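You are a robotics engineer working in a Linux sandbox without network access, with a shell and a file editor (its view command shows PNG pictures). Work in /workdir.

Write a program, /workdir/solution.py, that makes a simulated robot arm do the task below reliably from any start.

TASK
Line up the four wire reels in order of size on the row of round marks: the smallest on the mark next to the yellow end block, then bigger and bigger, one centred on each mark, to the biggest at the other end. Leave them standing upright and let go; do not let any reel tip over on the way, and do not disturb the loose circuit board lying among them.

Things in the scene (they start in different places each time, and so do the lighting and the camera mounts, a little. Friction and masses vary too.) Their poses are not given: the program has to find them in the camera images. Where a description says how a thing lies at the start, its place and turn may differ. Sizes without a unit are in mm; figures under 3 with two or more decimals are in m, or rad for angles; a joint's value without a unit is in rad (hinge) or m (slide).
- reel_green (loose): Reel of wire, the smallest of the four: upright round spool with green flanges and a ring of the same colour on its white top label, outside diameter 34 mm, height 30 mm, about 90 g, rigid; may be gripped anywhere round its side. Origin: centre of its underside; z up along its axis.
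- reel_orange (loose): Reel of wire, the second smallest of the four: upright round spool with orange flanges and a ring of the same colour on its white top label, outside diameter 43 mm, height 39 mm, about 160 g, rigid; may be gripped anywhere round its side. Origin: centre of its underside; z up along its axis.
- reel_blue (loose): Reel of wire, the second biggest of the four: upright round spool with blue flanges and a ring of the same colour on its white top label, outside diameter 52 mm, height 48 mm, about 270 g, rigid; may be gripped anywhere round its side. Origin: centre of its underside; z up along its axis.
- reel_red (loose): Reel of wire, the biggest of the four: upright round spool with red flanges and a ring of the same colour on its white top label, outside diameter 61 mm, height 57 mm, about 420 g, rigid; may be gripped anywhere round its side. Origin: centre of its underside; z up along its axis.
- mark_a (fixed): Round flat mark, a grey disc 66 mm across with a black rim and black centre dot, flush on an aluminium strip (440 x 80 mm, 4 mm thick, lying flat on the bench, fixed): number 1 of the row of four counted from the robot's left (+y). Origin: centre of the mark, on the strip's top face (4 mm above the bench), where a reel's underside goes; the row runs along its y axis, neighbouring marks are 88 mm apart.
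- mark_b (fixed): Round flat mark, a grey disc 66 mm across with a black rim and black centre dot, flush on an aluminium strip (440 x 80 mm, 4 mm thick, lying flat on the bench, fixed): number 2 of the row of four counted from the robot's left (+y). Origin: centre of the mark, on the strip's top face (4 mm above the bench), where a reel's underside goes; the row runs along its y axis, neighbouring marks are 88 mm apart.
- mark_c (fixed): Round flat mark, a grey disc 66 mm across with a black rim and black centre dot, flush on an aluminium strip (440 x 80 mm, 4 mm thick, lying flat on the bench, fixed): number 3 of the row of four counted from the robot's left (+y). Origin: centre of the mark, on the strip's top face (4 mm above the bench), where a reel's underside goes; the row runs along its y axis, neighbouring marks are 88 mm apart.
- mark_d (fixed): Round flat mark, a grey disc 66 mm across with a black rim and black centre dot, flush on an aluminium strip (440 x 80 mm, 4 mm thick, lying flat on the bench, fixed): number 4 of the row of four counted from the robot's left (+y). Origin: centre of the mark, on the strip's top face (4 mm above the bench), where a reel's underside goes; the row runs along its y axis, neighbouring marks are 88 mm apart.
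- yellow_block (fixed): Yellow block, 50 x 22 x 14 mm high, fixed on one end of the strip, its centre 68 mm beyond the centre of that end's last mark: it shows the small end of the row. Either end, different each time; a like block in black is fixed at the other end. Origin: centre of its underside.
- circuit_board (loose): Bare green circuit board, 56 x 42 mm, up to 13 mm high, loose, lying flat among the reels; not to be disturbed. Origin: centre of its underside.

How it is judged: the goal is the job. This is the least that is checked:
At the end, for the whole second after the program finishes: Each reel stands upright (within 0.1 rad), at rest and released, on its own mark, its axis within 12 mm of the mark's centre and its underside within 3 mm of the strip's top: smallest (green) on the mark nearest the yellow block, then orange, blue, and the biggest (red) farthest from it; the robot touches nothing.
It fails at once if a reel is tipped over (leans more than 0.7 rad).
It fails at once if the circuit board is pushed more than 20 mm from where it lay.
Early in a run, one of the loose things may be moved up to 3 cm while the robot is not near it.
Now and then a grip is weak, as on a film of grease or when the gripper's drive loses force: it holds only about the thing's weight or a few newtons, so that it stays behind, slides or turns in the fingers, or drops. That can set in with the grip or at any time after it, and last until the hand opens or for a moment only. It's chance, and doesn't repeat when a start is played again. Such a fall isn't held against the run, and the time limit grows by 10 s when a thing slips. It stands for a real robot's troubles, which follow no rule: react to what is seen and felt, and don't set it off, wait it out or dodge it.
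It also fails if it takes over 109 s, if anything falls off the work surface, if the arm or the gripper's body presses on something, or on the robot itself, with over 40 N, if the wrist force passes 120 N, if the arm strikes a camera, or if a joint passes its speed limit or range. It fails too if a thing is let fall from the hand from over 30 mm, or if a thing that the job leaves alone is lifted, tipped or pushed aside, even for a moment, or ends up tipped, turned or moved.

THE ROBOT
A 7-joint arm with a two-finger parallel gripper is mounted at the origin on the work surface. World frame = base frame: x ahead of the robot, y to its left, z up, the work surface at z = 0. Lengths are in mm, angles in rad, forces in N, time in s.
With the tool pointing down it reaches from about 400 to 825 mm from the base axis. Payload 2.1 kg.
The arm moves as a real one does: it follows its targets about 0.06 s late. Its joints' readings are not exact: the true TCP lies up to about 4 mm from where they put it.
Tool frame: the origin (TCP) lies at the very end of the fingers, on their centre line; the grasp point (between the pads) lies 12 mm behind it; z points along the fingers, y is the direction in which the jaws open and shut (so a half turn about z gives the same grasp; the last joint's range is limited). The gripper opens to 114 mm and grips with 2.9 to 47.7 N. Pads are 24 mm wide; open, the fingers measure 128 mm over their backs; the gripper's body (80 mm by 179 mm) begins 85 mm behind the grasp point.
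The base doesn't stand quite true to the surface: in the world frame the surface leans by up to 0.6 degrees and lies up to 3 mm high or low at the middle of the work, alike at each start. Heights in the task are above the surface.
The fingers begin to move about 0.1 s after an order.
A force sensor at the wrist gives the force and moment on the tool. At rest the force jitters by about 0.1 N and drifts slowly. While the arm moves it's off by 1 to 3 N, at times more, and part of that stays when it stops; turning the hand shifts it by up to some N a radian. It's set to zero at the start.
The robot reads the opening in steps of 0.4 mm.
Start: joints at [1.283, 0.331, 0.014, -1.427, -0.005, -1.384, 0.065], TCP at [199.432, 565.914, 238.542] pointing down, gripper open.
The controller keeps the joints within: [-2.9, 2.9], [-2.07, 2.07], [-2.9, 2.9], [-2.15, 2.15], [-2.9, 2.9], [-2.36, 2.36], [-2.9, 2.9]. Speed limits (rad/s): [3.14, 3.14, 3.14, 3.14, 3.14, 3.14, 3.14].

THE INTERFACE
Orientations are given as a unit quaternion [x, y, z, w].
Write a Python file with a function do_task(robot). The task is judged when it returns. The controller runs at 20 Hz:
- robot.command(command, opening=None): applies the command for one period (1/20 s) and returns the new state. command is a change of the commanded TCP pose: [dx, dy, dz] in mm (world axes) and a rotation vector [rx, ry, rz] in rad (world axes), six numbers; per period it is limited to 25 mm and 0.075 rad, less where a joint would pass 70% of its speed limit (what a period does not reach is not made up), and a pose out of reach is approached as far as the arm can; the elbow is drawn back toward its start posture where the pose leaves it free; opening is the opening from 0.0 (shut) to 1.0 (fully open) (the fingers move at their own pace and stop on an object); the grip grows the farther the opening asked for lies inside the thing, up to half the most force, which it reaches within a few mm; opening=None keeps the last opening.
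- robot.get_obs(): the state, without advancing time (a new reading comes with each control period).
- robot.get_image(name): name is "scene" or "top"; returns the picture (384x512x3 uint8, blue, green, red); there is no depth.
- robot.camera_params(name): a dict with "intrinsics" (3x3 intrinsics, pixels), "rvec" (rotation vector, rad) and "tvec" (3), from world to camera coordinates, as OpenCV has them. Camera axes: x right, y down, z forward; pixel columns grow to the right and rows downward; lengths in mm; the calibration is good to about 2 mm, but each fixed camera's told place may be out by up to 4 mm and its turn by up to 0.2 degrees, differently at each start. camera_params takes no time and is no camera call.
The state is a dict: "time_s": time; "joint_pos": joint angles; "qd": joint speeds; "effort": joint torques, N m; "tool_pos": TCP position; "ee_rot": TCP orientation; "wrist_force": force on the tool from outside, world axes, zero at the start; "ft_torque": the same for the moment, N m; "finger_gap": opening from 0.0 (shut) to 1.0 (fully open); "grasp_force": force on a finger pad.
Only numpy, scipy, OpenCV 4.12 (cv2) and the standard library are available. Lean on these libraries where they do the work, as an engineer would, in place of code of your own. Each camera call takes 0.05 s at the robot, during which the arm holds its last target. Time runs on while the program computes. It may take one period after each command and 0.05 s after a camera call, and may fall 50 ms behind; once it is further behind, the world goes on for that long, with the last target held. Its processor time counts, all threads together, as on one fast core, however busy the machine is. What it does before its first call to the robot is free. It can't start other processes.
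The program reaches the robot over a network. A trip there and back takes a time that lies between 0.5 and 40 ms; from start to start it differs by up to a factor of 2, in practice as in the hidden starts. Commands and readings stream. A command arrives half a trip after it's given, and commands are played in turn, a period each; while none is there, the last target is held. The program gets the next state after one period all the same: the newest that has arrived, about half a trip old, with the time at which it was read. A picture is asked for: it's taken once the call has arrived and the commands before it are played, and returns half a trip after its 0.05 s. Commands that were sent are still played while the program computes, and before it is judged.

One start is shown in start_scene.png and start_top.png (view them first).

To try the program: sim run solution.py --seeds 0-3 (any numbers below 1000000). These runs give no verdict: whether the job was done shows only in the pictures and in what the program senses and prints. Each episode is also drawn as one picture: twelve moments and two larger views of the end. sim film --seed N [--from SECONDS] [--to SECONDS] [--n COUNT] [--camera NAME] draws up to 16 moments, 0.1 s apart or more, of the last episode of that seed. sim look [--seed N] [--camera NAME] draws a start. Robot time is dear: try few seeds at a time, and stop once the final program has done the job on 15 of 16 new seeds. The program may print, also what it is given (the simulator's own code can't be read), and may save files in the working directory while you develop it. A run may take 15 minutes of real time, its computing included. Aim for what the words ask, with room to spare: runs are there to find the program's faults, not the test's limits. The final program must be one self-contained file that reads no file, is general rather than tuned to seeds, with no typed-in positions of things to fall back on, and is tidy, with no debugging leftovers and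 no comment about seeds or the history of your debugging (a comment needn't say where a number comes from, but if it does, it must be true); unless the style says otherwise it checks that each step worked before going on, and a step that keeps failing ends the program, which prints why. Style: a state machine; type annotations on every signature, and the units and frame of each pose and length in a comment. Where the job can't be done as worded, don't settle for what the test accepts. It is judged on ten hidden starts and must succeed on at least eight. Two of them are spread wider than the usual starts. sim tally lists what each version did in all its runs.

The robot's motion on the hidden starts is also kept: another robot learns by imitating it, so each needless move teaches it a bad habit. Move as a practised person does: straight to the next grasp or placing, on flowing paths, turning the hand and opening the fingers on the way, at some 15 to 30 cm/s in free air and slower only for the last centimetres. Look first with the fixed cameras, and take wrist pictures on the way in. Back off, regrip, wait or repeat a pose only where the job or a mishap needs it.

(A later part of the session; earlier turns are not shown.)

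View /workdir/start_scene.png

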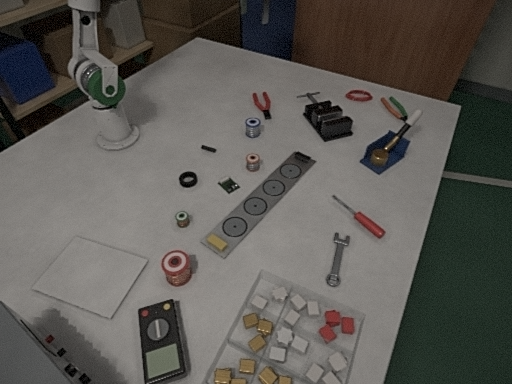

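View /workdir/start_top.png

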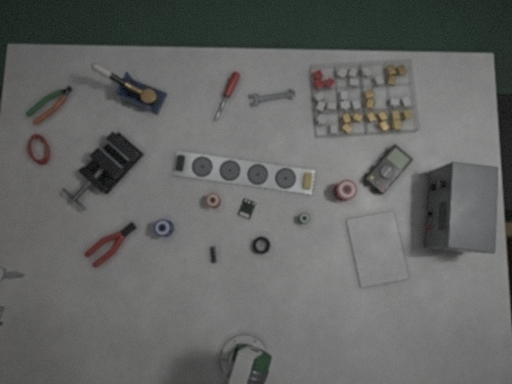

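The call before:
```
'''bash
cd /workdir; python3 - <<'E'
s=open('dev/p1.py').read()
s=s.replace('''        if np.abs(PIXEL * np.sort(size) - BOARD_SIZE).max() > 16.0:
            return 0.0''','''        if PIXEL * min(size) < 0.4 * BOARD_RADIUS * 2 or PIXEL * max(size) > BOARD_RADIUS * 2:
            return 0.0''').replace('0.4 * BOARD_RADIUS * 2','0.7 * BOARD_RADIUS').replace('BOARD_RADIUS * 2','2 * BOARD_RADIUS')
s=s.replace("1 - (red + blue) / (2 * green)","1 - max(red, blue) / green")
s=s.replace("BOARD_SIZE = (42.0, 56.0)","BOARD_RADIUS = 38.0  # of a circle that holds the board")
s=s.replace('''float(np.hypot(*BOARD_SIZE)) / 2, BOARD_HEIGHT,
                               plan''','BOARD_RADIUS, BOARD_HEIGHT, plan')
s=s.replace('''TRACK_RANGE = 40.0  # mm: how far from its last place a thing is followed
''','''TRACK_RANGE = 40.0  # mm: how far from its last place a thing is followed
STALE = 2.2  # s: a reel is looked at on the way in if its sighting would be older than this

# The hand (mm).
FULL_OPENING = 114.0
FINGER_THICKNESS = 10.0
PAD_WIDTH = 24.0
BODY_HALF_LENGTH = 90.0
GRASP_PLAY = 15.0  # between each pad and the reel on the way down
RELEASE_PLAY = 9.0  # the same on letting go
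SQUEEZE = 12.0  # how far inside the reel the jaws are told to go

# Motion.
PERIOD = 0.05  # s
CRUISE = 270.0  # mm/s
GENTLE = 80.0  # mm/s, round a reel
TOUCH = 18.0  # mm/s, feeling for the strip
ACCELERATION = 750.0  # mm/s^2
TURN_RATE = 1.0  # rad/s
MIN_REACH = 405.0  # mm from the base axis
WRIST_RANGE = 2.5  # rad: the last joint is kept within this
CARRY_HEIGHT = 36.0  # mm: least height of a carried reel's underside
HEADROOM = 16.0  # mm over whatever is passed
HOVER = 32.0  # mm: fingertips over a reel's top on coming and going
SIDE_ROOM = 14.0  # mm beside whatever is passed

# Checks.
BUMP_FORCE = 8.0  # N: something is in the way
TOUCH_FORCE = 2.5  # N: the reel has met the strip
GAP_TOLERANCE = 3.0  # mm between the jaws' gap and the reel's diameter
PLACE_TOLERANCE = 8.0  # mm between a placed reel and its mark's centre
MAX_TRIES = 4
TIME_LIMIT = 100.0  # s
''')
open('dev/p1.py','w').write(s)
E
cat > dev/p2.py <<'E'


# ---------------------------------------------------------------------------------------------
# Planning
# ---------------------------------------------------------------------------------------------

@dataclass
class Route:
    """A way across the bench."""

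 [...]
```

```text
df [ 4.5 -8.8] m0 [559.1 173.7] board [473. 158.] t 0.30
df [-6.1  1.3] m0 [629.8 241.4] board [480. 233.] t 0.29
df [-0.6  3.6] m0 [647.7 -32.9] board [444.6 243. ] t 0.28
df [-6.8  1.3] m0 [601.9 169.3] board [ 441.2 -230.7] t 0.27
df [ 1.3 -0.7] m0 [ 671.2 -183.5] board [477.1   0.5] t 0.27
df [-1.5  2. ] m0 [671.7 182.3] board [ 424.9 -130.3] t 0.28
df [ 4.4 -1.3] m0 [ 598.6 -206.8] board [ 456. -125.] t 0.28
df [1.9 2.1] m0 [591.  136.7] board [ 486.5 -105.7] t 0.27
df [1.4 2.2] m0 [663.6 207.5] board [ 476.2 -221.2] t 0.27
df [-7.1  2.3] m0 [679.5 -10.4] board [438.9 256.2] t 0.27
df [2.3 4.1] m0 [576.2 113.3] board [ 342. -240.] t 0.27
df [-5.3 -0.9] m0 [ 650.6 -156.2] board None t 0.27
df [ 2.2 -6.9] m0 [633.5 274.5] board [424.8 222.5] t 0.27
df [ 1.2 -2. ] m0 [615.5  51.3] board [ 417.2 -256.7] t 0.27
seed 0: ran (23.87 s, 0.17 s of it while the program computed)
  peaks (forces smoothed over 0.04 s; joint_speed as a share of its limit): {'wrist_N': 7.67, 'joint_speed': 0.23}
  printed:
      seen green top [ 0.7 -0.1]
      seen orange top [ 1.1 -0.4]
      seen red top [ 2.6 -1.3]
      seen blue scene [0.1 2.7]
    DONE 20.4583
      AUDIT [array([ 0.7, -0.1]), array([ 1.1, -0.5]), array([ 2.2, -0.3]), array([ 3. , -1.3])] board [ 0.6 -0.4]
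seed 0 drawn, picture: /workdir/pics/film_15_0.png
1 run
0.38 appr g [198.8 566.7 235.8] -0.34 [-0.1  0.2  0.1] F [-0.1 -0.1  0.1] op 114 gap 113.9 gf 0.0
0.42 appr g [199.3 565.7 235.3] -0.34 [-0.6  1.2  0.6] F [-0.1 -0.1  0. ] op 64 gap 113.9 gf 0.0
0.47 appr g [200.6 563.5 234.2] -0.34 [-1.9  3.4  1.7] F [ 0.  -0.2 -0.1] op 64 gap 113.9 gf 0.0
0.53 appr g [202.7 559.8 232.3] -0.34 [-3.8  7.4  3.6] F [-0.3  0.1 -0.3] op 64 gap 113.9 gf 0.0
0.57 appr g [205.7 554.6 229.7] -0.34 [-6.2 12.1  5.8] F [-0.4  1.6 -0.1] op 64 gap 110.1 gf 0.0
0.62 appr g [209.6 547.9 226.3] -0.34 [-9.6 15.1  7.6] F [-1.7  1.2 -0.2] op 64 gap 104.5 gf 0.0
0.68 appr g [214.3 539.7 222.2] -0.35 [-10.6  17.4   9.2] F [-1.7  1.   0.4] op 64 gap 98.1 gf 0.0
0.72 appr g [219.8 530.2 217.4] -0.36 [-11.4  19.7  10.9] F [-1.1 -0.3  0.1] op 64 gap 91.4 gf 0.0
0.78 appr g [225.7 519.8 212.1] -0.37 [-12.3  21.7  12.2] F [-1.5  0.8  1. ] op 64 gap 84.6 gf 0.0
0.82 appr g [231.8 509.2 206.8] -0.38 [-12.8  22.8  12.9] F [-1.2  0.   0.3] op 64 gap 77.9 gf 0.0
0.88 appr g [237.9 498.6 201.4] -0.40 [-12.7  22.9  13.2] F [-0.4 -0.1 -0.6] op 64 gap 71.2 gf 0.0
0.93 appr g [244.  488.  196.1] -0.41 [-12.3  22.6  13.3] F [-0.3 -0.3 -1. ] op 64 gap 66.7 gf 0.0
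0.97 appr g [250.  477.5 190.8] -0.43 [-11.9  22.3  13.3] F [-1.3 -0.4 -0.4] op 64 gap 64.8 gf 0.0
1.02 appr g [256.1 467.  185.5] -0.45 [-11.7  21.9  13.3] F [1.5 0.9 0. ] op 64 gap 64.4 gf 0.0
1.07 appr g [262.1 456.5 180.2] -0.47 [-11.5  21.5  13.3] F [-0.1  1.2  0.2] op 64 gap 64.0 gf 0.0
1.12 appr g [268.1 446.1 174.9] -0.50 [-11.3  21.1  13.3] F [-0.1  0.7 -0. ] op 64 gap 64.0 gf 0.0
1.18 appr g [274.1 435.7 169.6] -0.52 [-11.2  20.8  13.3] F [ 0.1 -0.6  0.1] op 64 gap 64.0 gf 0.0
1.23 appr g [280.1 425.3 164.4] -0.54 [-11.   20.6  13.4] F [ 0.3  0.3 -0.1] op 64 gap 64.0 gf 0.0
1.27 appr g [286.1 414.9 159.1] -0.57 [-10.9  20.4  13.4] F [-0.6  0.  -0. ] op 64 gap 64.0 gf 0.0
1.32 appr g [292.  404.5 153.9] -0.59 [-10.8  20.4  13.4] F [-0.9  0.2 -0.3] op 64 gap 64.0 gf 0.0
1.38 appr g [298.  394.1 148.6] -0.62 [-10.8  20.3  13.4] F [-0.1  1.3 -1. ] op 64 gap 64.0 gf 0.0
1.43 appr g [304.  383.7 143.4] -0.64 [-10.8  20.3  13.4] F [ 0.3 -0.4 -1.4] op 64 gap 64.0 gf 0.0
1.48 appr g [310.  373.3 138.1] -0.66 [-10.8  20.4  13.4] F [0.2 0.3 0.4] op 64 gap 64.0 gf 0.0
1.52 appr g [316.  362.9 132.8] -0.69 [-10.8  20.4  13.5] F [-0.4  0.7  0.3] op 64 gap 64.0 gf 0.0
1.57 appr g [322.  352.4 127.6] -0.71 [-10.8  20.4  13.5] F [-0.4  0.3 -0.1] op 64 gap 64.0 gf 0.0
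1.62 appr g [328.  342.  122.3] -0.73 [-10.8  20.5  13.5] F [0.4 1.  1. ] op 64 gap 64.0 gf 0.0
1.68 appr g [334.  331.5 117. ] -0.75 [-10.8  20.5  13.4] F [ 0.  -0.6 -0.1] op 64 gap 64.0 gf 0.0
1.73 appr g [340.  321.  111.7] -0.77 [-10.8  20.4  13.5] F [ 0.8  0.8 -0.5] op 64 gap 64.0 gf 0.0
1.77 appr g [346.1 310.4 106.4] -0.79 [-10.9  20.3  14. ] F [-0.2  1.  -0.7] op 64 gap 64.0 gf 0.0
1.82 appr g [352.2 299.9 101. ] -0.81 [-10.9  20.2  14.7] F [0.3 0.2 0.3] op 64 gap 64.0 gf 0.0
1.88 appr g [358.3 289.3  95.7] -0.82 [-11.   20.2  15. ] F [ 0.7 -0.3  0.1] op 64 gap 64.0 gf 0.0
1.93 appr g [364.4 278.6  90.3] -0.84 [-11.1  20.2  15.2] F [1.4 0.3 0.1] op 64 gap 64.0 gf 0.0
1.98 appr g [370.5 268.   84.8] -0.85 [-11.2  20.2  15.4] F [ 0.3 -0.8  0. ] op 64 gap 64.0 gf 0.0
2.02 appr g [376.5 257.6  78.7] -0.85 [-11.1  20.   16.1] F [ 1.1  0.1 -0.5] op 64 gap 64.0 gf 0.0
2.08 appr g [382.2 247.6  72. ] -0.86 [-10.7  19.4  17.3] F [ 0.3 -0.2 -0.1] op 64 gap 64.0 gf 0.0
2.12 appr g [387.3 238.8  64.6] -0.86 [-9.7 17.8 18.6] F [-0.4  0.1  0.5] op 64 gap 64.0 gf 0.0
2.17 appr g [391.3 231.8  57. ] -0.86 [-7.8 14.5 19.5] F [-0.3 -0.6  0.3] op 64 gap 64.0 gf 0.0
2.23 appr g [393.9 227.2  49.6] -0.86 [-5.3 10.2 19.7] F [ 0.1 -1.   0.5] op 64 gap 64.0 gf 0.0
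2.27 appr g [395.2 224.9  42.8] -0.86 [-2.7  5.2 18.9] F [ 1.5 -0.4  0.4] op 64 gap 64.0 gf 0.0
2.33 appr g [395.5 224.4  37.3] -0.86 [-0.3  0.8 17. ] F [ 1.  -0.2  0.3] op 64 gap 64.0 gf 0.0
2.38 appr g [395.5 224.4  32.9] -0.86 [ 1.  -1.8 14.6] F [-0.  -0.8 -0.3] op 64 gap 64.0 gf 0.0
2.42 appr g [395.5 224.4  28.9] -0.86 [ 1.6 -3.  13. ] F [ 0.7 -0.6 -0.7] op 64 gap 64.0 gf 0.0
2.48 appr g [395.5 224.4  24.9] -0.86 [ 1.5 -2.8 12.2] F [ 0.1 -0.1 -0.2] op 64 gap 64.0 gf 0.0
2.52 appr g [395.5 224.4  20.9] -0.86 [ 1.4 -2.1 11.8] F [-0.2 -0.4  0. ] op 64 gap 64.0 gf 0.0
2.58 appr g [395.5 224.4  17.4] -0.86 [ 1.3 -1.7 11.1] F [ 0.2 -0.3  0.3] op 64 gap 64.0 gf 0.0
2.62 appr g [395.5 224.4  15.1] -0.86 [ 1.1 -1.4  9.3] F [ 0.6 -0.4 -0.2] op 64 gap 64.0 gf 0.0
2.67 appr g [395.5 224.4  14.2] -0.86 [ 0.8 -1.2  6.6] F [ 0.6  0.  -0.6] op 64 gap 64.0 gf 0.0
2.73 appr g [395.5 224.4  14. ] -0.86 [ 0.6 -1.2  4.3] F [ 0.6  0.1 -1. ] op 64 gap 64.0 gf 0.0
2.77 gras g [395.5 224.4  14. ] -0.86 [ 0.5 -1.1  3.1] F [ 0.6 -0.1 -0.7] op 22 gap 64.0 gf 0.0
2.83 gras g [395.5 224.4  14. ] -0.86 [ 0.6 -1.   2.8] F [ 0.3 -0.1 -0.1] op 22 gap 64.0 gf 0.0
2.88 gras g [395.5 224.4  14. ] -0.86 [ 0.7 -0.9  2.8] F [ 0.4 -0.3 -0.1] op 22 gap 63.7 gf 0.0
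2.92 gras g [395.5 224.4  14. ] -0.86 [ 0.7 -0.9  2.8] F [ 0.5 -0.3 -0.1] op 22 gap 60.3 gf 0.0
2.98 gras g [395.5 224.4  14. ] -0.86 [ 0.8 -0.9  2.8] F [ 0.4 -0.3  0. ] op 22 gap 54.7 gf 0.0
3.02 gras g [395.5 224.4  14. ] -0.86 [ 0.8 -0.9  2.8] F [ 0.4 -0.3  0.1] op 22 gap 48.3 gf 0.0
3.08 gras g [395.5 224.4  14. ] -0.86 [ 0.8 -0.9  2.8] F [ 0.5 -0.2 -0. ] op 22 gap 41.6 gf 0.0
3.12 gras g [395.5 224.4  14. ] -0.86 [ 0.8 -0.8  2.8] F [ 0.6 -0.2 -0.1] op 22 gap 34.8 gf 0.0
3.17 gras g [395.5 224.4  14. ] -0.86 [ 0.7 -0.8  2.8] F [ 0.4 -0.3  0.1] op 22 gap 33.3 gf 23.8
3.23 carr g [395.5 224.4  14.2] -0.86 [ 0.7 -0.8  2.5] F [ 0.5 -0.4  0.1] op 22 gap 33.3 gf 23.8
3.27 carr g [395.5 224.4  15.4] -0.86 [ 0.7 -0.8  1.3] F [ 0.4 -0.2  0.1] op 22 gap 33.3 gf 23.8
3.33 carr g [395.5 224.4  18.2] -0.86 [ 0.7 -0.8 -1.5] F [ 0.5 -0.3 -0. ] op 22 gap 33.3 gf 23.8
3.38 carr g [395.5 224.4  22.9] -0.86 [ 0.8 -0.8 -6.1] F [ 0.3 -0.4 -1.7] op 22 gap 33.3 gf 23.8
3.42 carr g [395.8 224.5  29. ] -0.86 [  0.2  -1.3 -10.6] F [ 1.2 -0.1 -1.8] op 22 gap 33.3 gf 23.8
3.48 carr g [398.1 224.6  35.3] -0.86 [ -4.5  -2.6 -12.9] F [ 0.3  0.  -2.5] op 22 gap 33.3 gf 23.8
3.52 carr g [403.3 225.   40.7] -0.86 [-11.1  -3.8 -12.2] F [-1.  -1.1 -2. ] op 22 gap 33.3 gf 23.8
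3.58 carr g [411.3 225.6  44.8] -0.86 [-15.9  -2.8  -9.7] F [ 0.  -1.1 -1. ] op 22 gap 33.3 gf 23.8
3.62 carr g [421.6 226.3  47.7] -0.86 [-21.3  -1.3  -6.6] F [-1.5  0.3 -2.5] op 22 gap 33.3 gf 23.8
3.67 carr g [433.9 227.2  49.4] -0.86 [-25.1  -1.8  -2.9] F [-1.7 -1.  -0.4] op 22 gap 33.3 gf 23.8
3.73 carr g [447.1 228.2  50. ] -0.86 [-27.2  -2.3   0.2] F [-1.2 -0.5 -0.4] op 22 gap 33.3 gf 23.8
3.77 carr g [460.6 229.2  50. ] -0.86 [-28.3  -2.5   2.2] F [ 0.1 -0.9 -0.2] op 22 gap 33.3 gf 23.8
3.83 carr g [474.1 230.1  50. ] -0.86 [-28.5  -2.4   3.1] F [ 1.4 -0.4 -0.7] op 22 gap 33.3 gf 23.8
3.88 carr g [487.5 231.1  50. ] -0.86 [-28.5  -2.5   3.2] F [ 1.2  0.3 -0.7] op 22 gap 33.3 gf 23.8
3.92 carr g [501.  232.1  50. ] -0.86 [-28.6  -2.6   3.1] F [-0.1  0.1 -1.7] op 22 gap 33.3 gf 23.8
3.98 carr g [514.5 233.1  50. ] -0.86 [-28.6  -2.6   3. ] F [-0.1 -0.4 -1.3] op 22 gap 33.3 gf 23.8
4.03 carr g [527.9 234.   50. ] -0.86 [-28.5  -2.8   3. ] F [-0.2  0.6 -1. ] op 22 gap 33.3 gf 23.8
4.08 carr g [541.4 235.   50. ] -0.86 [-28.4  -2.9   2.9] F [ 1.  -0.9 -0.3] op 22 gap 33.3 gf 23.8
4.12 carr g [554.9 236.   50. ] -0.86 [-28.4  -2.9   2.9] F [ 0.4 -1.6 -1.6] op 22 gap 33.3 gf 23.8
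4.17 carr g [568.3 237.   50. ] -0.86 [-28.3  -3.1   2.9] F [ 0.3 -1.3 -0.9] op 22 gap 33.3 gf 23.8
4.22 carr g [581.7 237.9  49.9] -0.86 [-28.1  -3.4   3. ] F [ 0.5 -1.3 -0.7] op 22 gap 33.3 gf 23.8
4.28 carr g [594.5 238.9  49.1] -0.86 [-27.3  -3.7   3.8] F [ 0.7 -0.5 -0.3] op 22 gap 33.3 gf 23.8
4.33 carr g [605.9 239.7  47.2] -0.86 [-25.1  -3.6   5.5] F [-0.3 -0.2 -0.7] op 22 gap 33.3 gf 23.8
4.38 carr g [615.1 240.4  44.4] -0.86 [-20.7  -3.    7.5] F [-0.6  0.9 -0.8] op 22 gap 33.3 gf 23.8
4.42 carr g [622.  240.9  40.7] -0.86 [-14.4  -2.2   9.5] F [ 1.3  0.1 -1.1] op 22 gap 33.3 gf 23.8
4.47 carr g [626.4 241.2  36.5] -0.86 [-9.8 -2.1 11. ] F [ 1.4  0.6 -1.6] op 22 gap 33.3 gf 23.8
4.53 carr g [628.7 241.4  32.5] -0.86 [-5.2 -2.  11.2] F [ 1.9  0.6 -1.5] op 22 gap 33.3 gf 23.8
4.58 carr g [629.6 241.4  29.2] -0.86 [-2.3 -2.  10.2] F [ 1.4  0.1 -1.6] op 22 gap 33.3 gf 23.8
4.62 carr g [629.8 241.4  26.7] -0.86 [-0.9 -1.9  8.4] F [ 1.3 -0.6 -1.5] op 22 gap 33.3 gf 23.8
4.67 carr g [629.8 241.4  24.9] -0.86 [-0.3 -1.6  6.7] F [ 0.4 -0.8 -1.8] op 22 gap 33.3 gf 23.8
4.72 carr g [629.8 241.4  23.6] -0.86 [ 0.1 -1.   5.9] F [ 0.4 -0.2 -1.4] op 22 gap 33.3 gf 23.8
4.78 carr g [629.8 241.4  22.5] -0.86 [ 1.  -0.4  5.8] F [ 0.1 -0.6 -1.2] op 22 gap 33.3 gf 23.8
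4.83 carr g [629.8 241.4  21.6] -0.86 [1.8 0.1 6. ] F [ 0.5 -0.2 -1.5] op 22 gap 33.3 gf 23.8
4.88 carr g [629.8 241.4  20.7] -0.86 [2.6 0.5 6.2] F [ 0.4 -0.5 -1.1] op 22 gap 33.3 gf 23.8
4.92 carr g [629.8 241.4  19.8] -0.86 [2.6 0.4 6.2] F [ 0.6 -0.  -0.9] op 22 gap 33.3 gf 23.8
4.97 carr g [629.8 241.4  18.9] -0.86 [2.2 0.1 5.9] F [ 0.3 -0.4 -1.3] op 22 gap 33.3 gf 23.8
5.03 carr g [629.8 241.4  18. ] -0.86 [ 1.8 -0.1  5.6] F [ 0.5 -0.3 -1.3] op 22 gap 33.3 gf 23.8
5.08 carr g [629.8 241.4  17.1] -0.86 [ 1.5 -0.3  5.3] F [ 0.5 -0.5 -1.4] op 22 gap 33.3 gf 23.8
5.12 carr g [629.8 241.4  16.2] -0.86 [ 1.4 -0.5  5.1] F [-0.2 -0.3 -1.4] op 22 gap 33.3 gf 23.8
5.17 carr g [629.8 241.4  15.3] -0.86 [ 1.3 -0.6  5.3] F [ 0.2 -0.3  0.7] op 22 gap 33.3 gf 23.8
5.22 carr g [629.8 241.4  14.4] -0.86 [ 1.3 -0.6  6.1] F [0.3 0.1 5. ] op 22 gap 33.3 gf 23.9
5.28 carr g [629.8 241.4  20.5] -0.86 [ 1.3 -0.6 -0.1] F [0.2 0.2 7.7] op 22 gap 33.3 gf 23.9
5.33 rele g [629.8 241.4  20.5] -0.86 [ 1.3 -0.6 -0. ] F [0.5 0.  6.5] op 52 gap 33.3 gf 23.9
5.56 rele g [629.8 241.4  20.5] -0.86 [ 0.6 -1.4  0. ] F [ 0.5 -0.2  0.1] op 52 gap 46.8 gf 0.0
5.61 rele g [629.8 241.4  20.5] -0.86 [ 0.6 -1.3  0.3] F [ 0.4 -0.   0.1] op 52 gap 50.2 gf 0.0
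5.66 appr o [629.8 241.4  20.7] -0.86 [ 0.6 -1.2  0.5] F [ 0.5 -0.1 -0. ] op 52 gap 51.3 gf 0.0
5.71 appr o [629.8 241.4  21.9] -0.86 [ 0.6 -1.1 -0.2] F [ 0.6 -0.5  0. ] op 52 gap 51.7 gf 0.0
5.76 appr o [629.8 241.4  24.7] -0.86 [ 0.6 -1.1 -2.4] F [ 0.6 -0.4 -0.2] op 52 gap 52.1 gf 0.0
5.81 appr o [629.8 241.4  29.4] -0.86 [ 0.4 -1.2 -5.7] F [ 0.9 -0.  -0.3] op 52 gap 52.1 gf 0.0
5.86 appr o [629.8 241.4  35.9] -0.86 [-0.6 -1.5 -9.9] F [ 0.7 -0.4 -0.5] op 52 gap 52.1 gf 0.0
5.91 appr o [629.8 241.4  43.7] -0.86 [ -2.   -2.2 -13.7] F [ 0.7 -0.6 -0.7] op 52 gap 52.1 gf 0.0
5.96 appr o [629.6 241.   51.2] -0.86 [ -3.   -2.3 -14.9] F [ 1.  -0.1 -0.2] op 52 gap 52.1 gf 0.0
6.01 appr o [627.7 238.6  57.6] -0.86 [ -1.3   0.1 -13.2] F [0.3 0.3 0.2] op 73 gap 52.1 gf 0.0
6.06 appr o [624.3 233.9  62.7] -0.86 [  4.1   5.3 -10. ] F [0.8 0.2 0.1] op 73 gap 52.1 gf 0.0
6.11 appr o [619.3 227.   66.5] -0.86 [ 9.5 11.5 -6.2] F [0.7 0.4 0.4] op 73 gap 52.1 gf 0.0
6.16 appr o [612.8 218.3  69.1] -0.86 [13.6 17.9 -2.2] F [1.1 0.4 0.9] op 73 gap 55.8 gf 0.0
6.21 appr o [605.4 208.1  70.6] -0.86 [15.7 23.   0.7] F [0.3 0.  0.9] op 73 gap 61.4 gf 0.0
6.26 appr o [597.5 197.4  71. ] -0.86 [17.1 25.2  2.9] F [-0.3 -0.5  0.7] op 73 gap 67.8 gf 0.0
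6.31 appr o [589.5 186.5  71. ] -0.86 [17.9 25.7  4.5] F [-0.5 -0.8  0.1] op 73 gap 71.2 gf 0.0
6.36 appr o [581.5 175.6  71. ] -0.86 [18.1 25.3  5.1] F [ 0.3 -0.4  0.2] op 73 gap 72.3 gf 0.0
6.41 appr o [573.5 164.7  71. ] -0.86 [18.2 24.7  5.2] F [ 0.1 -0.1 -0.2] op 73 gap 72.7 gf 0.0
6.46 appr o [565.5 153.9  71. ] -0.86 [18.4 23.9  5.1] F [ 0.3 -0.3 -0.6] op 73 gap 73.0 gf 0.0
6.51 appr o [557.5 143.   71. ] -0.86 [18.6 23.   5.1] F [-1.4 -0.6 -0.5] op 73 gap 73.0 gf 0.0
6.56 appr o [549.5 132.2  70.7] -0.86 [18.7 22.   5.5] F [-1.2 -2.1 -0.2] op 73 gap 73.0 gf 0.0
6.61 appr o [542.  121.9  69.4] -0.86 [18.1 21.5  6.8] F [-0.1 -0.3 -0. ] op 73 gap 73.0 gf 0.0
6.66 appr o [535.4 113.   66.9] -0.86 [16.5 19.7  8.9] F [ 2.  -0.2  0.1] op 73 gap 73.0 gf 0.0
6.71 appr o [530.2 105.9  63.2] -0.86 [13.3 16.1 11.5] F [ 1.8 -0.4  1.4] op 73 gap 73.0 gf 0.0
6.76 appr o [526.6 101.   58.2] -0.86 [10.1 11.6 14.1] F [-0.3 -1.1  0.7] op 73 gap 73.0 gf 0.0
6.81 appr o [524.7  98.3  52.4] -0.86 [ 7.   6.9 16.4] F [ 0.1 -1.6  0.4] op 73 gap 73.0 gf 0.0
6.86 appr o [524.2  97.7  46.8] -0.86 [ 3.9  2.5 17.1] F [ 0.2 -1.2  1.3] op 73 gap 73.0 gf 0.0
6.91 appr o [524.2  97.7  42.2] -0.86 [ 2.1 -0.1 16.5] F [-1.2 -0.3  0.9] op 73 gap 73.0 gf 0.0
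6.96 appr o [524.2  97.7  38.1] -0.86 [ 2.1 -1.5 15.4] F [ 0.1 -0.8  0.3] op 73 gap 73.0 gf 0.0
7.01 appr o [524.2  97.7  34.1] -0.86 [ 1.8 -1.6 14.3] F [ 0.2 -0.5  0.3] op 73 gap 73.0 gf 0.0
7.06 appr o [524.2  97.7  30.1] -0.86 [ 1.8 -1.2 13.5] F [ 0.1 -0.2  0.4] op 73 gap 73.0 gf 0.0
7.11 appr o [524.2  97.7  26.1] -0.86 [ 1.6 -1.  12.9] F [0.2 0.3 0.4] op 73 gap 73.0 gf 0.0
7.16 appr o [524.2  97.7  22.2] -0.86 [ 1.5 -0.8 12.3] F [0.8 0.6 1.1] op 73 gap 73.0 gf 0.0
7.21 appr o [524.2  97.7  19. ] -0.86 [ 1.3 -0.8 11. ] F [0.2 0.  0.2] op 73 gap 73.0 gf 0.0
7.26 appr o [524.2  97.7  17.1] -0.86 [ 1.  -0.8  8.7] F [ 0.3  0.3 -0.4] op 73 gap 73.0 gf 0.0
7.31 appr o [524.2  97.7  16.5] -0.86 [ 0.7 -0.8  5.8] F [ 0.6 -0.1 -0.3] op 73 gap 73.0 gf 0.0
7.36 appr o [524.2  97.7  16.4] -0.86 [ 0.5 -0.8  3.7] F [ 0.5 -0.2 -0.2] op 73 gap 73.0 gf 0.0
7.41 gras o [524.2  97.7  16.4] -0.86 [ 0.5 -0.7  2.9] F [ 0.3 -0.1 -0.1] op 31 gap 73.0 gf 0.0
7.46 gras o [524.2  97.7  16.4] -0.86 [ 0.6 -0.6  2.7] F [ 0.4 -0.1  0. ] op 31 gap 73.0 gf 0.0
7.51 gras o [524.2  97.7  16.4] -0.86 [ 0.8 -0.7  2.6] F [ 0.5 -0.1 -0.1] op 31 gap 72.7 gf 0.0
7.56 gras o [524.2  97.7  16.4] -0.86 [ 0.8 -0.8  2.5] F [ 0.7 -0.1  0. ] op 31 gap 69.3 gf 0.0
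7.61 gras o [524.2  97.7  16.4] -0.86 [ 0.7 -0.8  2.3] F [ 0.6 -0.1 -0.1] op 31 gap 63.7 gf 0.0
7.66 gras o [524.2  97.7  16.4] -0.86 [ 0.7 -0.9  2.2] F [ 0.6 -0.1 -0. ] op 31 gap 57.3 gf 0.0
7.71 gras o [524.2  97.7  16.4] -0.86 [ 0.6 -0.9  2.1] F [ 0.5  0.  -0. ] op 31 gap 50.6 gf 0.0
7.76 gras o [524.2  97.7  16.4] -0.86 [ 0.3 -0.8  1.9] F [-0.4  1.2  0.3] op 31 gap 43.8 gf 0.0
7.81 gras o [524.2  97.7  16.4] -0.86 [ 0.4 -0.9  1.9] F [ 0.2 -0.   1.6] op 31 gap 42.7 gf 23.8
7.86 carr o [524.2  97.7  16.6] -0.86 [ 0.4 -0.9  1.7] F [-0.2  0.2  2.9] op 31 gap 42.7 gf 23.8
7.91 carr o [524.2  97.7  17.8] -0.86 [ 0.4 -0.9  0.5] F [-0.5  0.1  3.1] op 31 gap 42.7 gf 23.8
7.96 carr o [524.2  97.7  20.6] -0.86 [ 0.6 -0.9 -2.3] F [ 0.3  0.  -0.5] op 31 gap 42.7 gf 23.8
8.01 carr o [524.2  97.7  25.3] -0.86 [ 0.7 -1.  -6.4] F [ 0.3 -0.4 -2.3] op 31 gap 42.7 gf 23.8
8.06 carr o [524.4  97.8  31.4] -0.86 [  0.7  -1.1 -10.4] F [ 1.3  0.3 -2.9] op 31 gap 42.7 gf 23.8
8.11 carr o [526.5  99.   37.7] -0.86 [ -3.4  -2.7 -12.6] F [ 0.2 -0.3 -1.9] op 31 gap 42.7 gf 23.8
8.16 carr o [531.1 101.5  43.1] -0.86 [-10.6  -5.8 -11.9] F [-2.8 -1.1 -1.2] op 31 gap 42.7 gf 23.8
8.21 carr o [538.  105.3  47.2] -0.86 [-14.5  -8.6  -9.4] F [-1.9 -0.2 -1. ] op 31 gap 42.7 gf 23.8
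8.26 carr o [547.1 110.3  50. ] -0.86 [-17.5 -11.   -5.8] F [ 0.7 -1.2 -1.9] op 31 gap 42.7 gf 23.8
8.31 carr o [557.8 116.2  51.7] -0.86 [-20.9 -12.9  -1.5] F [-1.  -1.2 -0.8] op 31 gap 42.7 gf 23.8
8.36 carr o [569.5 122.6  52.3] -0.86 [-22.7 -14.2   1.7] F [-0.6 -2.3 -0.7] op 31 gap 42.7 gf 23.8
8.41 carr o [581.3 129.1  52.3] -0.86 [-23.7 -14.7   3.9] F [-0.1 -0.9 -0.7] op 31 gap 42.7 gf 23.8
8.46 carr o [592.7 135.4  51.7] -0.86 [-23.4 -14.4   5.4] F [-0.5 -0.3 -0.9] op 31 gap 42.7 gf 23.8
8.51 carr o [602.9 141.   50. ] -0.86 [-21.9 -13.3   7. ] F [-0.1  1.3 -1.3] op 31 gap 42.7 gf 23.8
8.56 carr o [611.4 145.7  47.4] -0.86 [-18.5 -11.4   8.9] F [ 0.3 -1.  -1.4] op 31 gap 42.7 gf 23.8
8.61 carr o [617.9 149.2  43.8] -0.86 [-12.8  -8.6  10.7] F [ 1.9 -0.8 -3. ] op 31 gap 42.7 gf 23.8
8.66 carr o [622.1 151.6  39.6] -0.86 [-8.4 -6.  12.4] F [ 1.2 -1.4 -2. ] op 31 gap 42.7 gf 23.8
8.71 carr o [624.4 152.8  35.5] -0.86 [-4.5 -3.6 12.8] F [ 1.5 -0.6 -0.7] op 31 gap 42.7 gf 23.8
8.76 carr o [625.3 153.4  32.1] -0.86 [-1.9 -1.8 12. ] F [ 2.4  0.5 -1.4] op 31 gap 42.7 gf 23.8
8.81 carr o [625.6 153.5  29.4] -0.86 [-0.6 -0.8 10.1] F [ 1.1  0.2 -2.3] op 31 gap 42.7 gf 23.8
8.86 carr o [625.7 153.5  27.5] -0.86 [-0.1 -0.6  8. ] F [ 0.2 -0.1 -2.7] op 31 gap 42.7 gf 23.8
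8.91 carr o [625.7 153.5  26.1] -0.86 [ 0.2 -0.8  6.8] F [ 0.3 -0.5 -1.8] op 31 gap 42.7 gf 23.8
8.96 carr o [625.7 153.5  25.1] -0.86 [ 0.9 -1.2  6.2] F [ 0.1 -0.8 -1.7] op 31 gap 42.7 gf 23.8
9.01 carr o [625.7 153.5  24.1] -0.86 [ 1.8 -1.3  6.1] F [ 0.4 -0.4 -1.2] op 31 gap 42.7 gf 23.8
9.06 carr o [625.7 153.5  23.2] -0.86 [ 2.3 -1.1  6.1] F [-0.  -0.4 -1.5] op 31 gap 42.7 gf 23.8
9.11 carr o [625.7 153.5  22.3] -0.86 [ 2.7 -0.8  6.3] F [ 0.1 -0.4 -1.4] op 31 gap 42.7 gf 23.8
9.16 carr o [625.7 153.5  21.4] -0.86 [ 3.  -0.7  6.2] F [ 0.6 -0.1 -1.3] op 31 gap 42.7 gf 23.8
9.21 carr o [625.7 153.5  20.5] -0.86 [ 2.8 -0.6  5.9] F [ 0.1 -0.7 -1.7] op 31 gap 42.7 gf 23.8
9.26 carr o [625.7 153.5  19.6] -0.86 [ 2.2 -0.7  5.6] F [ 0.4 -0.3 -1.3] op 31 gap 42.7 gf 23.8
9.31 carr o [625.7 153.5  18.7] -0.86 [ 1.8 -0.8  5.3] F [ 0.4 -0.5 -1.7] op 31 gap 42.7 gf 23.8
9.36 carr o [625.7 153.5  17.8] -0.86 [ 1.5 -0.9  5. ] F [ 0.6  0.1 -1.5] op 31 gap 42.7 gf 23.8
9.41 carr o [625.7 153.5  16.9] -0.86 [ 1.3 -0.9  4.9] F [ 0.  -0.1  2.9] op 31 gap 42.7 gf 23.8
9.46 carr o [625.7 153.5  21.8] -0.86 [ 1.3 -0.9 -0. ] F [ 0.4 -0.   3.2] op 31 gap 42.7 gf 23.8
9.51 rele o [625.7 153.5  21.8] -0.86 [ 1.3 -0.9 -0.1] F [0.5 0.1 3.6] op 61 gap 42.7 gf 23.8
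9.74 rele o [625.7 153.5  21.8] -0.86 [ 0.1 -1.3  0.1] F [ 0.3 -0.4 -0.1] op 61 gap 56.2 gf 0.0
9.79 appr r [625.7 153.5  22.1] -0.86 [ 0.1 -1.3  0.2] F [ 0.3 -0.2 -0. ] op 61 gap 59.2 gf 0.0
9.84 appr r [625.7 153.5  23.2] -0.86 [ 0.2 -1.2 -0.6] F [ 0.5 -0.2  0.2] op 61 gap 60.3 gf 0.0
9.89 appr r [625.7 153.5  26. ] -0.86 [ 0.2 -1.1 -2.8] F [ 0.2 -0.3 -0.2] op 61 gap 60.7 gf 0.0
9.94 appr r [625.7 153.5  30.7] -0.86 [-0.3 -1.3 -6.2] F [ 0.4  0.1 -0.6] op 61 gap 61.0 gf 0.0
9.99 appr r [625.7 153.5  37.3] -0.86 [ -1.4  -1.5 -10.4] F [-0.2  0.6 -1.3] op 61 gap 61.0 gf 0.0
10.04 appr r [625.7 153.5  45.7] -0.86 [ -2.5  -1.8 -14.3] F [ 0.4  0.5 -1.2] op 61 gap 61.0 gf 0.0
10.09 appr r [625.7 153.5  55.1] -0.86 [ -3.   -2.  -16.8] F [ 0.8 -0.2 -0.6] op 61 gap 61.0 gf 0.0
10.14 appr r [625.7 153.5  63.9] -0.86 [ -2.8  -2.  -16.8] F [ 0.5  0.4 -1.4] op 91 gap 61.0 gf 0.0
10.19 appr r [625.  152.6  71.3] -0.86 [ -1.3  -0.9 -14.4] F [-0.1  1.   0.3] op 91 gap 61.0 gf 0.0
10.24 appr r [622.7 149.5  77.3] -0.86 [  2.    2.4 -11.1] F [-1.   1.   0.8] op 91 gap 61.0 gf 0.0
10.29 appr r [618.8 144.1  82. ] -0.86 [ 7.3  7.8 -8. ] F [2.4 0.3 0.1] op 91 gap 64.8 gf 0.0
10.34 appr r [613.4 136.7  85.4] -0.86 [10.  13.7 -4.9] F [ 0.1 -0.4 -0.5] op 91 gap 70.4 gf 0.0
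10.39 appr r [606.7 127.4  87.7] -0.85 [14.5 20.7 -1.5] F [ 2.1  2.1 -0.2] op 91 gap 76.8 gf 0.0
10.44 appr r [599.2 117.   88.8] -0.84 [16.5 23.9  1.2] F [0.5 2.1 0.4] op 91 gap 83.5 gf 0.0
10.49 appr r [591.4 106.2  89. ] -0.82 [17.5 24.7  3.2] F [ 1.2 -0.6  0.3] op 91 gap 88.4 gf 0.0
10.54 appr r [583.6  95.4  89. ] -0.81 [18.  24.4  4.4] F [ 1.8 -0.6  0.9] op 91 gap 89.9 gf 0.0
10.59 appr r [575.8  84.7  89. ] -0.79 [18.1 23.7  4.8] F [0.4 0.  0.6] op 91 gap 90.6 gf 0.0
10.64 appr r [568.   73.9  89. ] -0.77 [18.1 22.9  4.8] F [ 1.1 -1.9  0.1] op 91 gap 91.0 gf 0.0
10.69 appr r [560.2  63.1  89. ] -0.76 [18.2 21.9  4.8] F [ 1.7 -0.7  1.4] op 91 gap 91.0 gf 0.0
10.74 appr r [552.4  52.4  89. ] -0.74 [18.3 20.7  4.8] F [ 1.2 -1.8  0.6] op 91 gap 91.0 gf 0.0
10.79 appr r [544.6  41.6  89. ] -0.72 [18.2 20.7  4.8] F [-1.5 -1.8  0.5] op 91 gap 91.0 gf 0.0
10.84 appr r [536.7  30.7  89. ] -0.71 [18.2 21.   4.8] F [-0.  -1.  -1.2] op 91 gap 91.0 gf 0.0
10.89 appr r [529.   20.   88.3] -0.70 [18.2 20.9  5.5] F [ 1.2 -0.8 -0.2] op 91 gap 91.0 gf 0.0
10.94 appr r [521.8  10.1  86.6] -0.69 [17.6 19.9  7.1] F [ 0.9 -0.8 -0.3] op 91 gap 91.0 gf 0.0
10.99 appr r [515.7   1.8  83.8] -0.69 [15.8 17.5  9.4] F [ 0.2 -0.5 -0. ] op 91 gap 91.0 gf 0.0
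```

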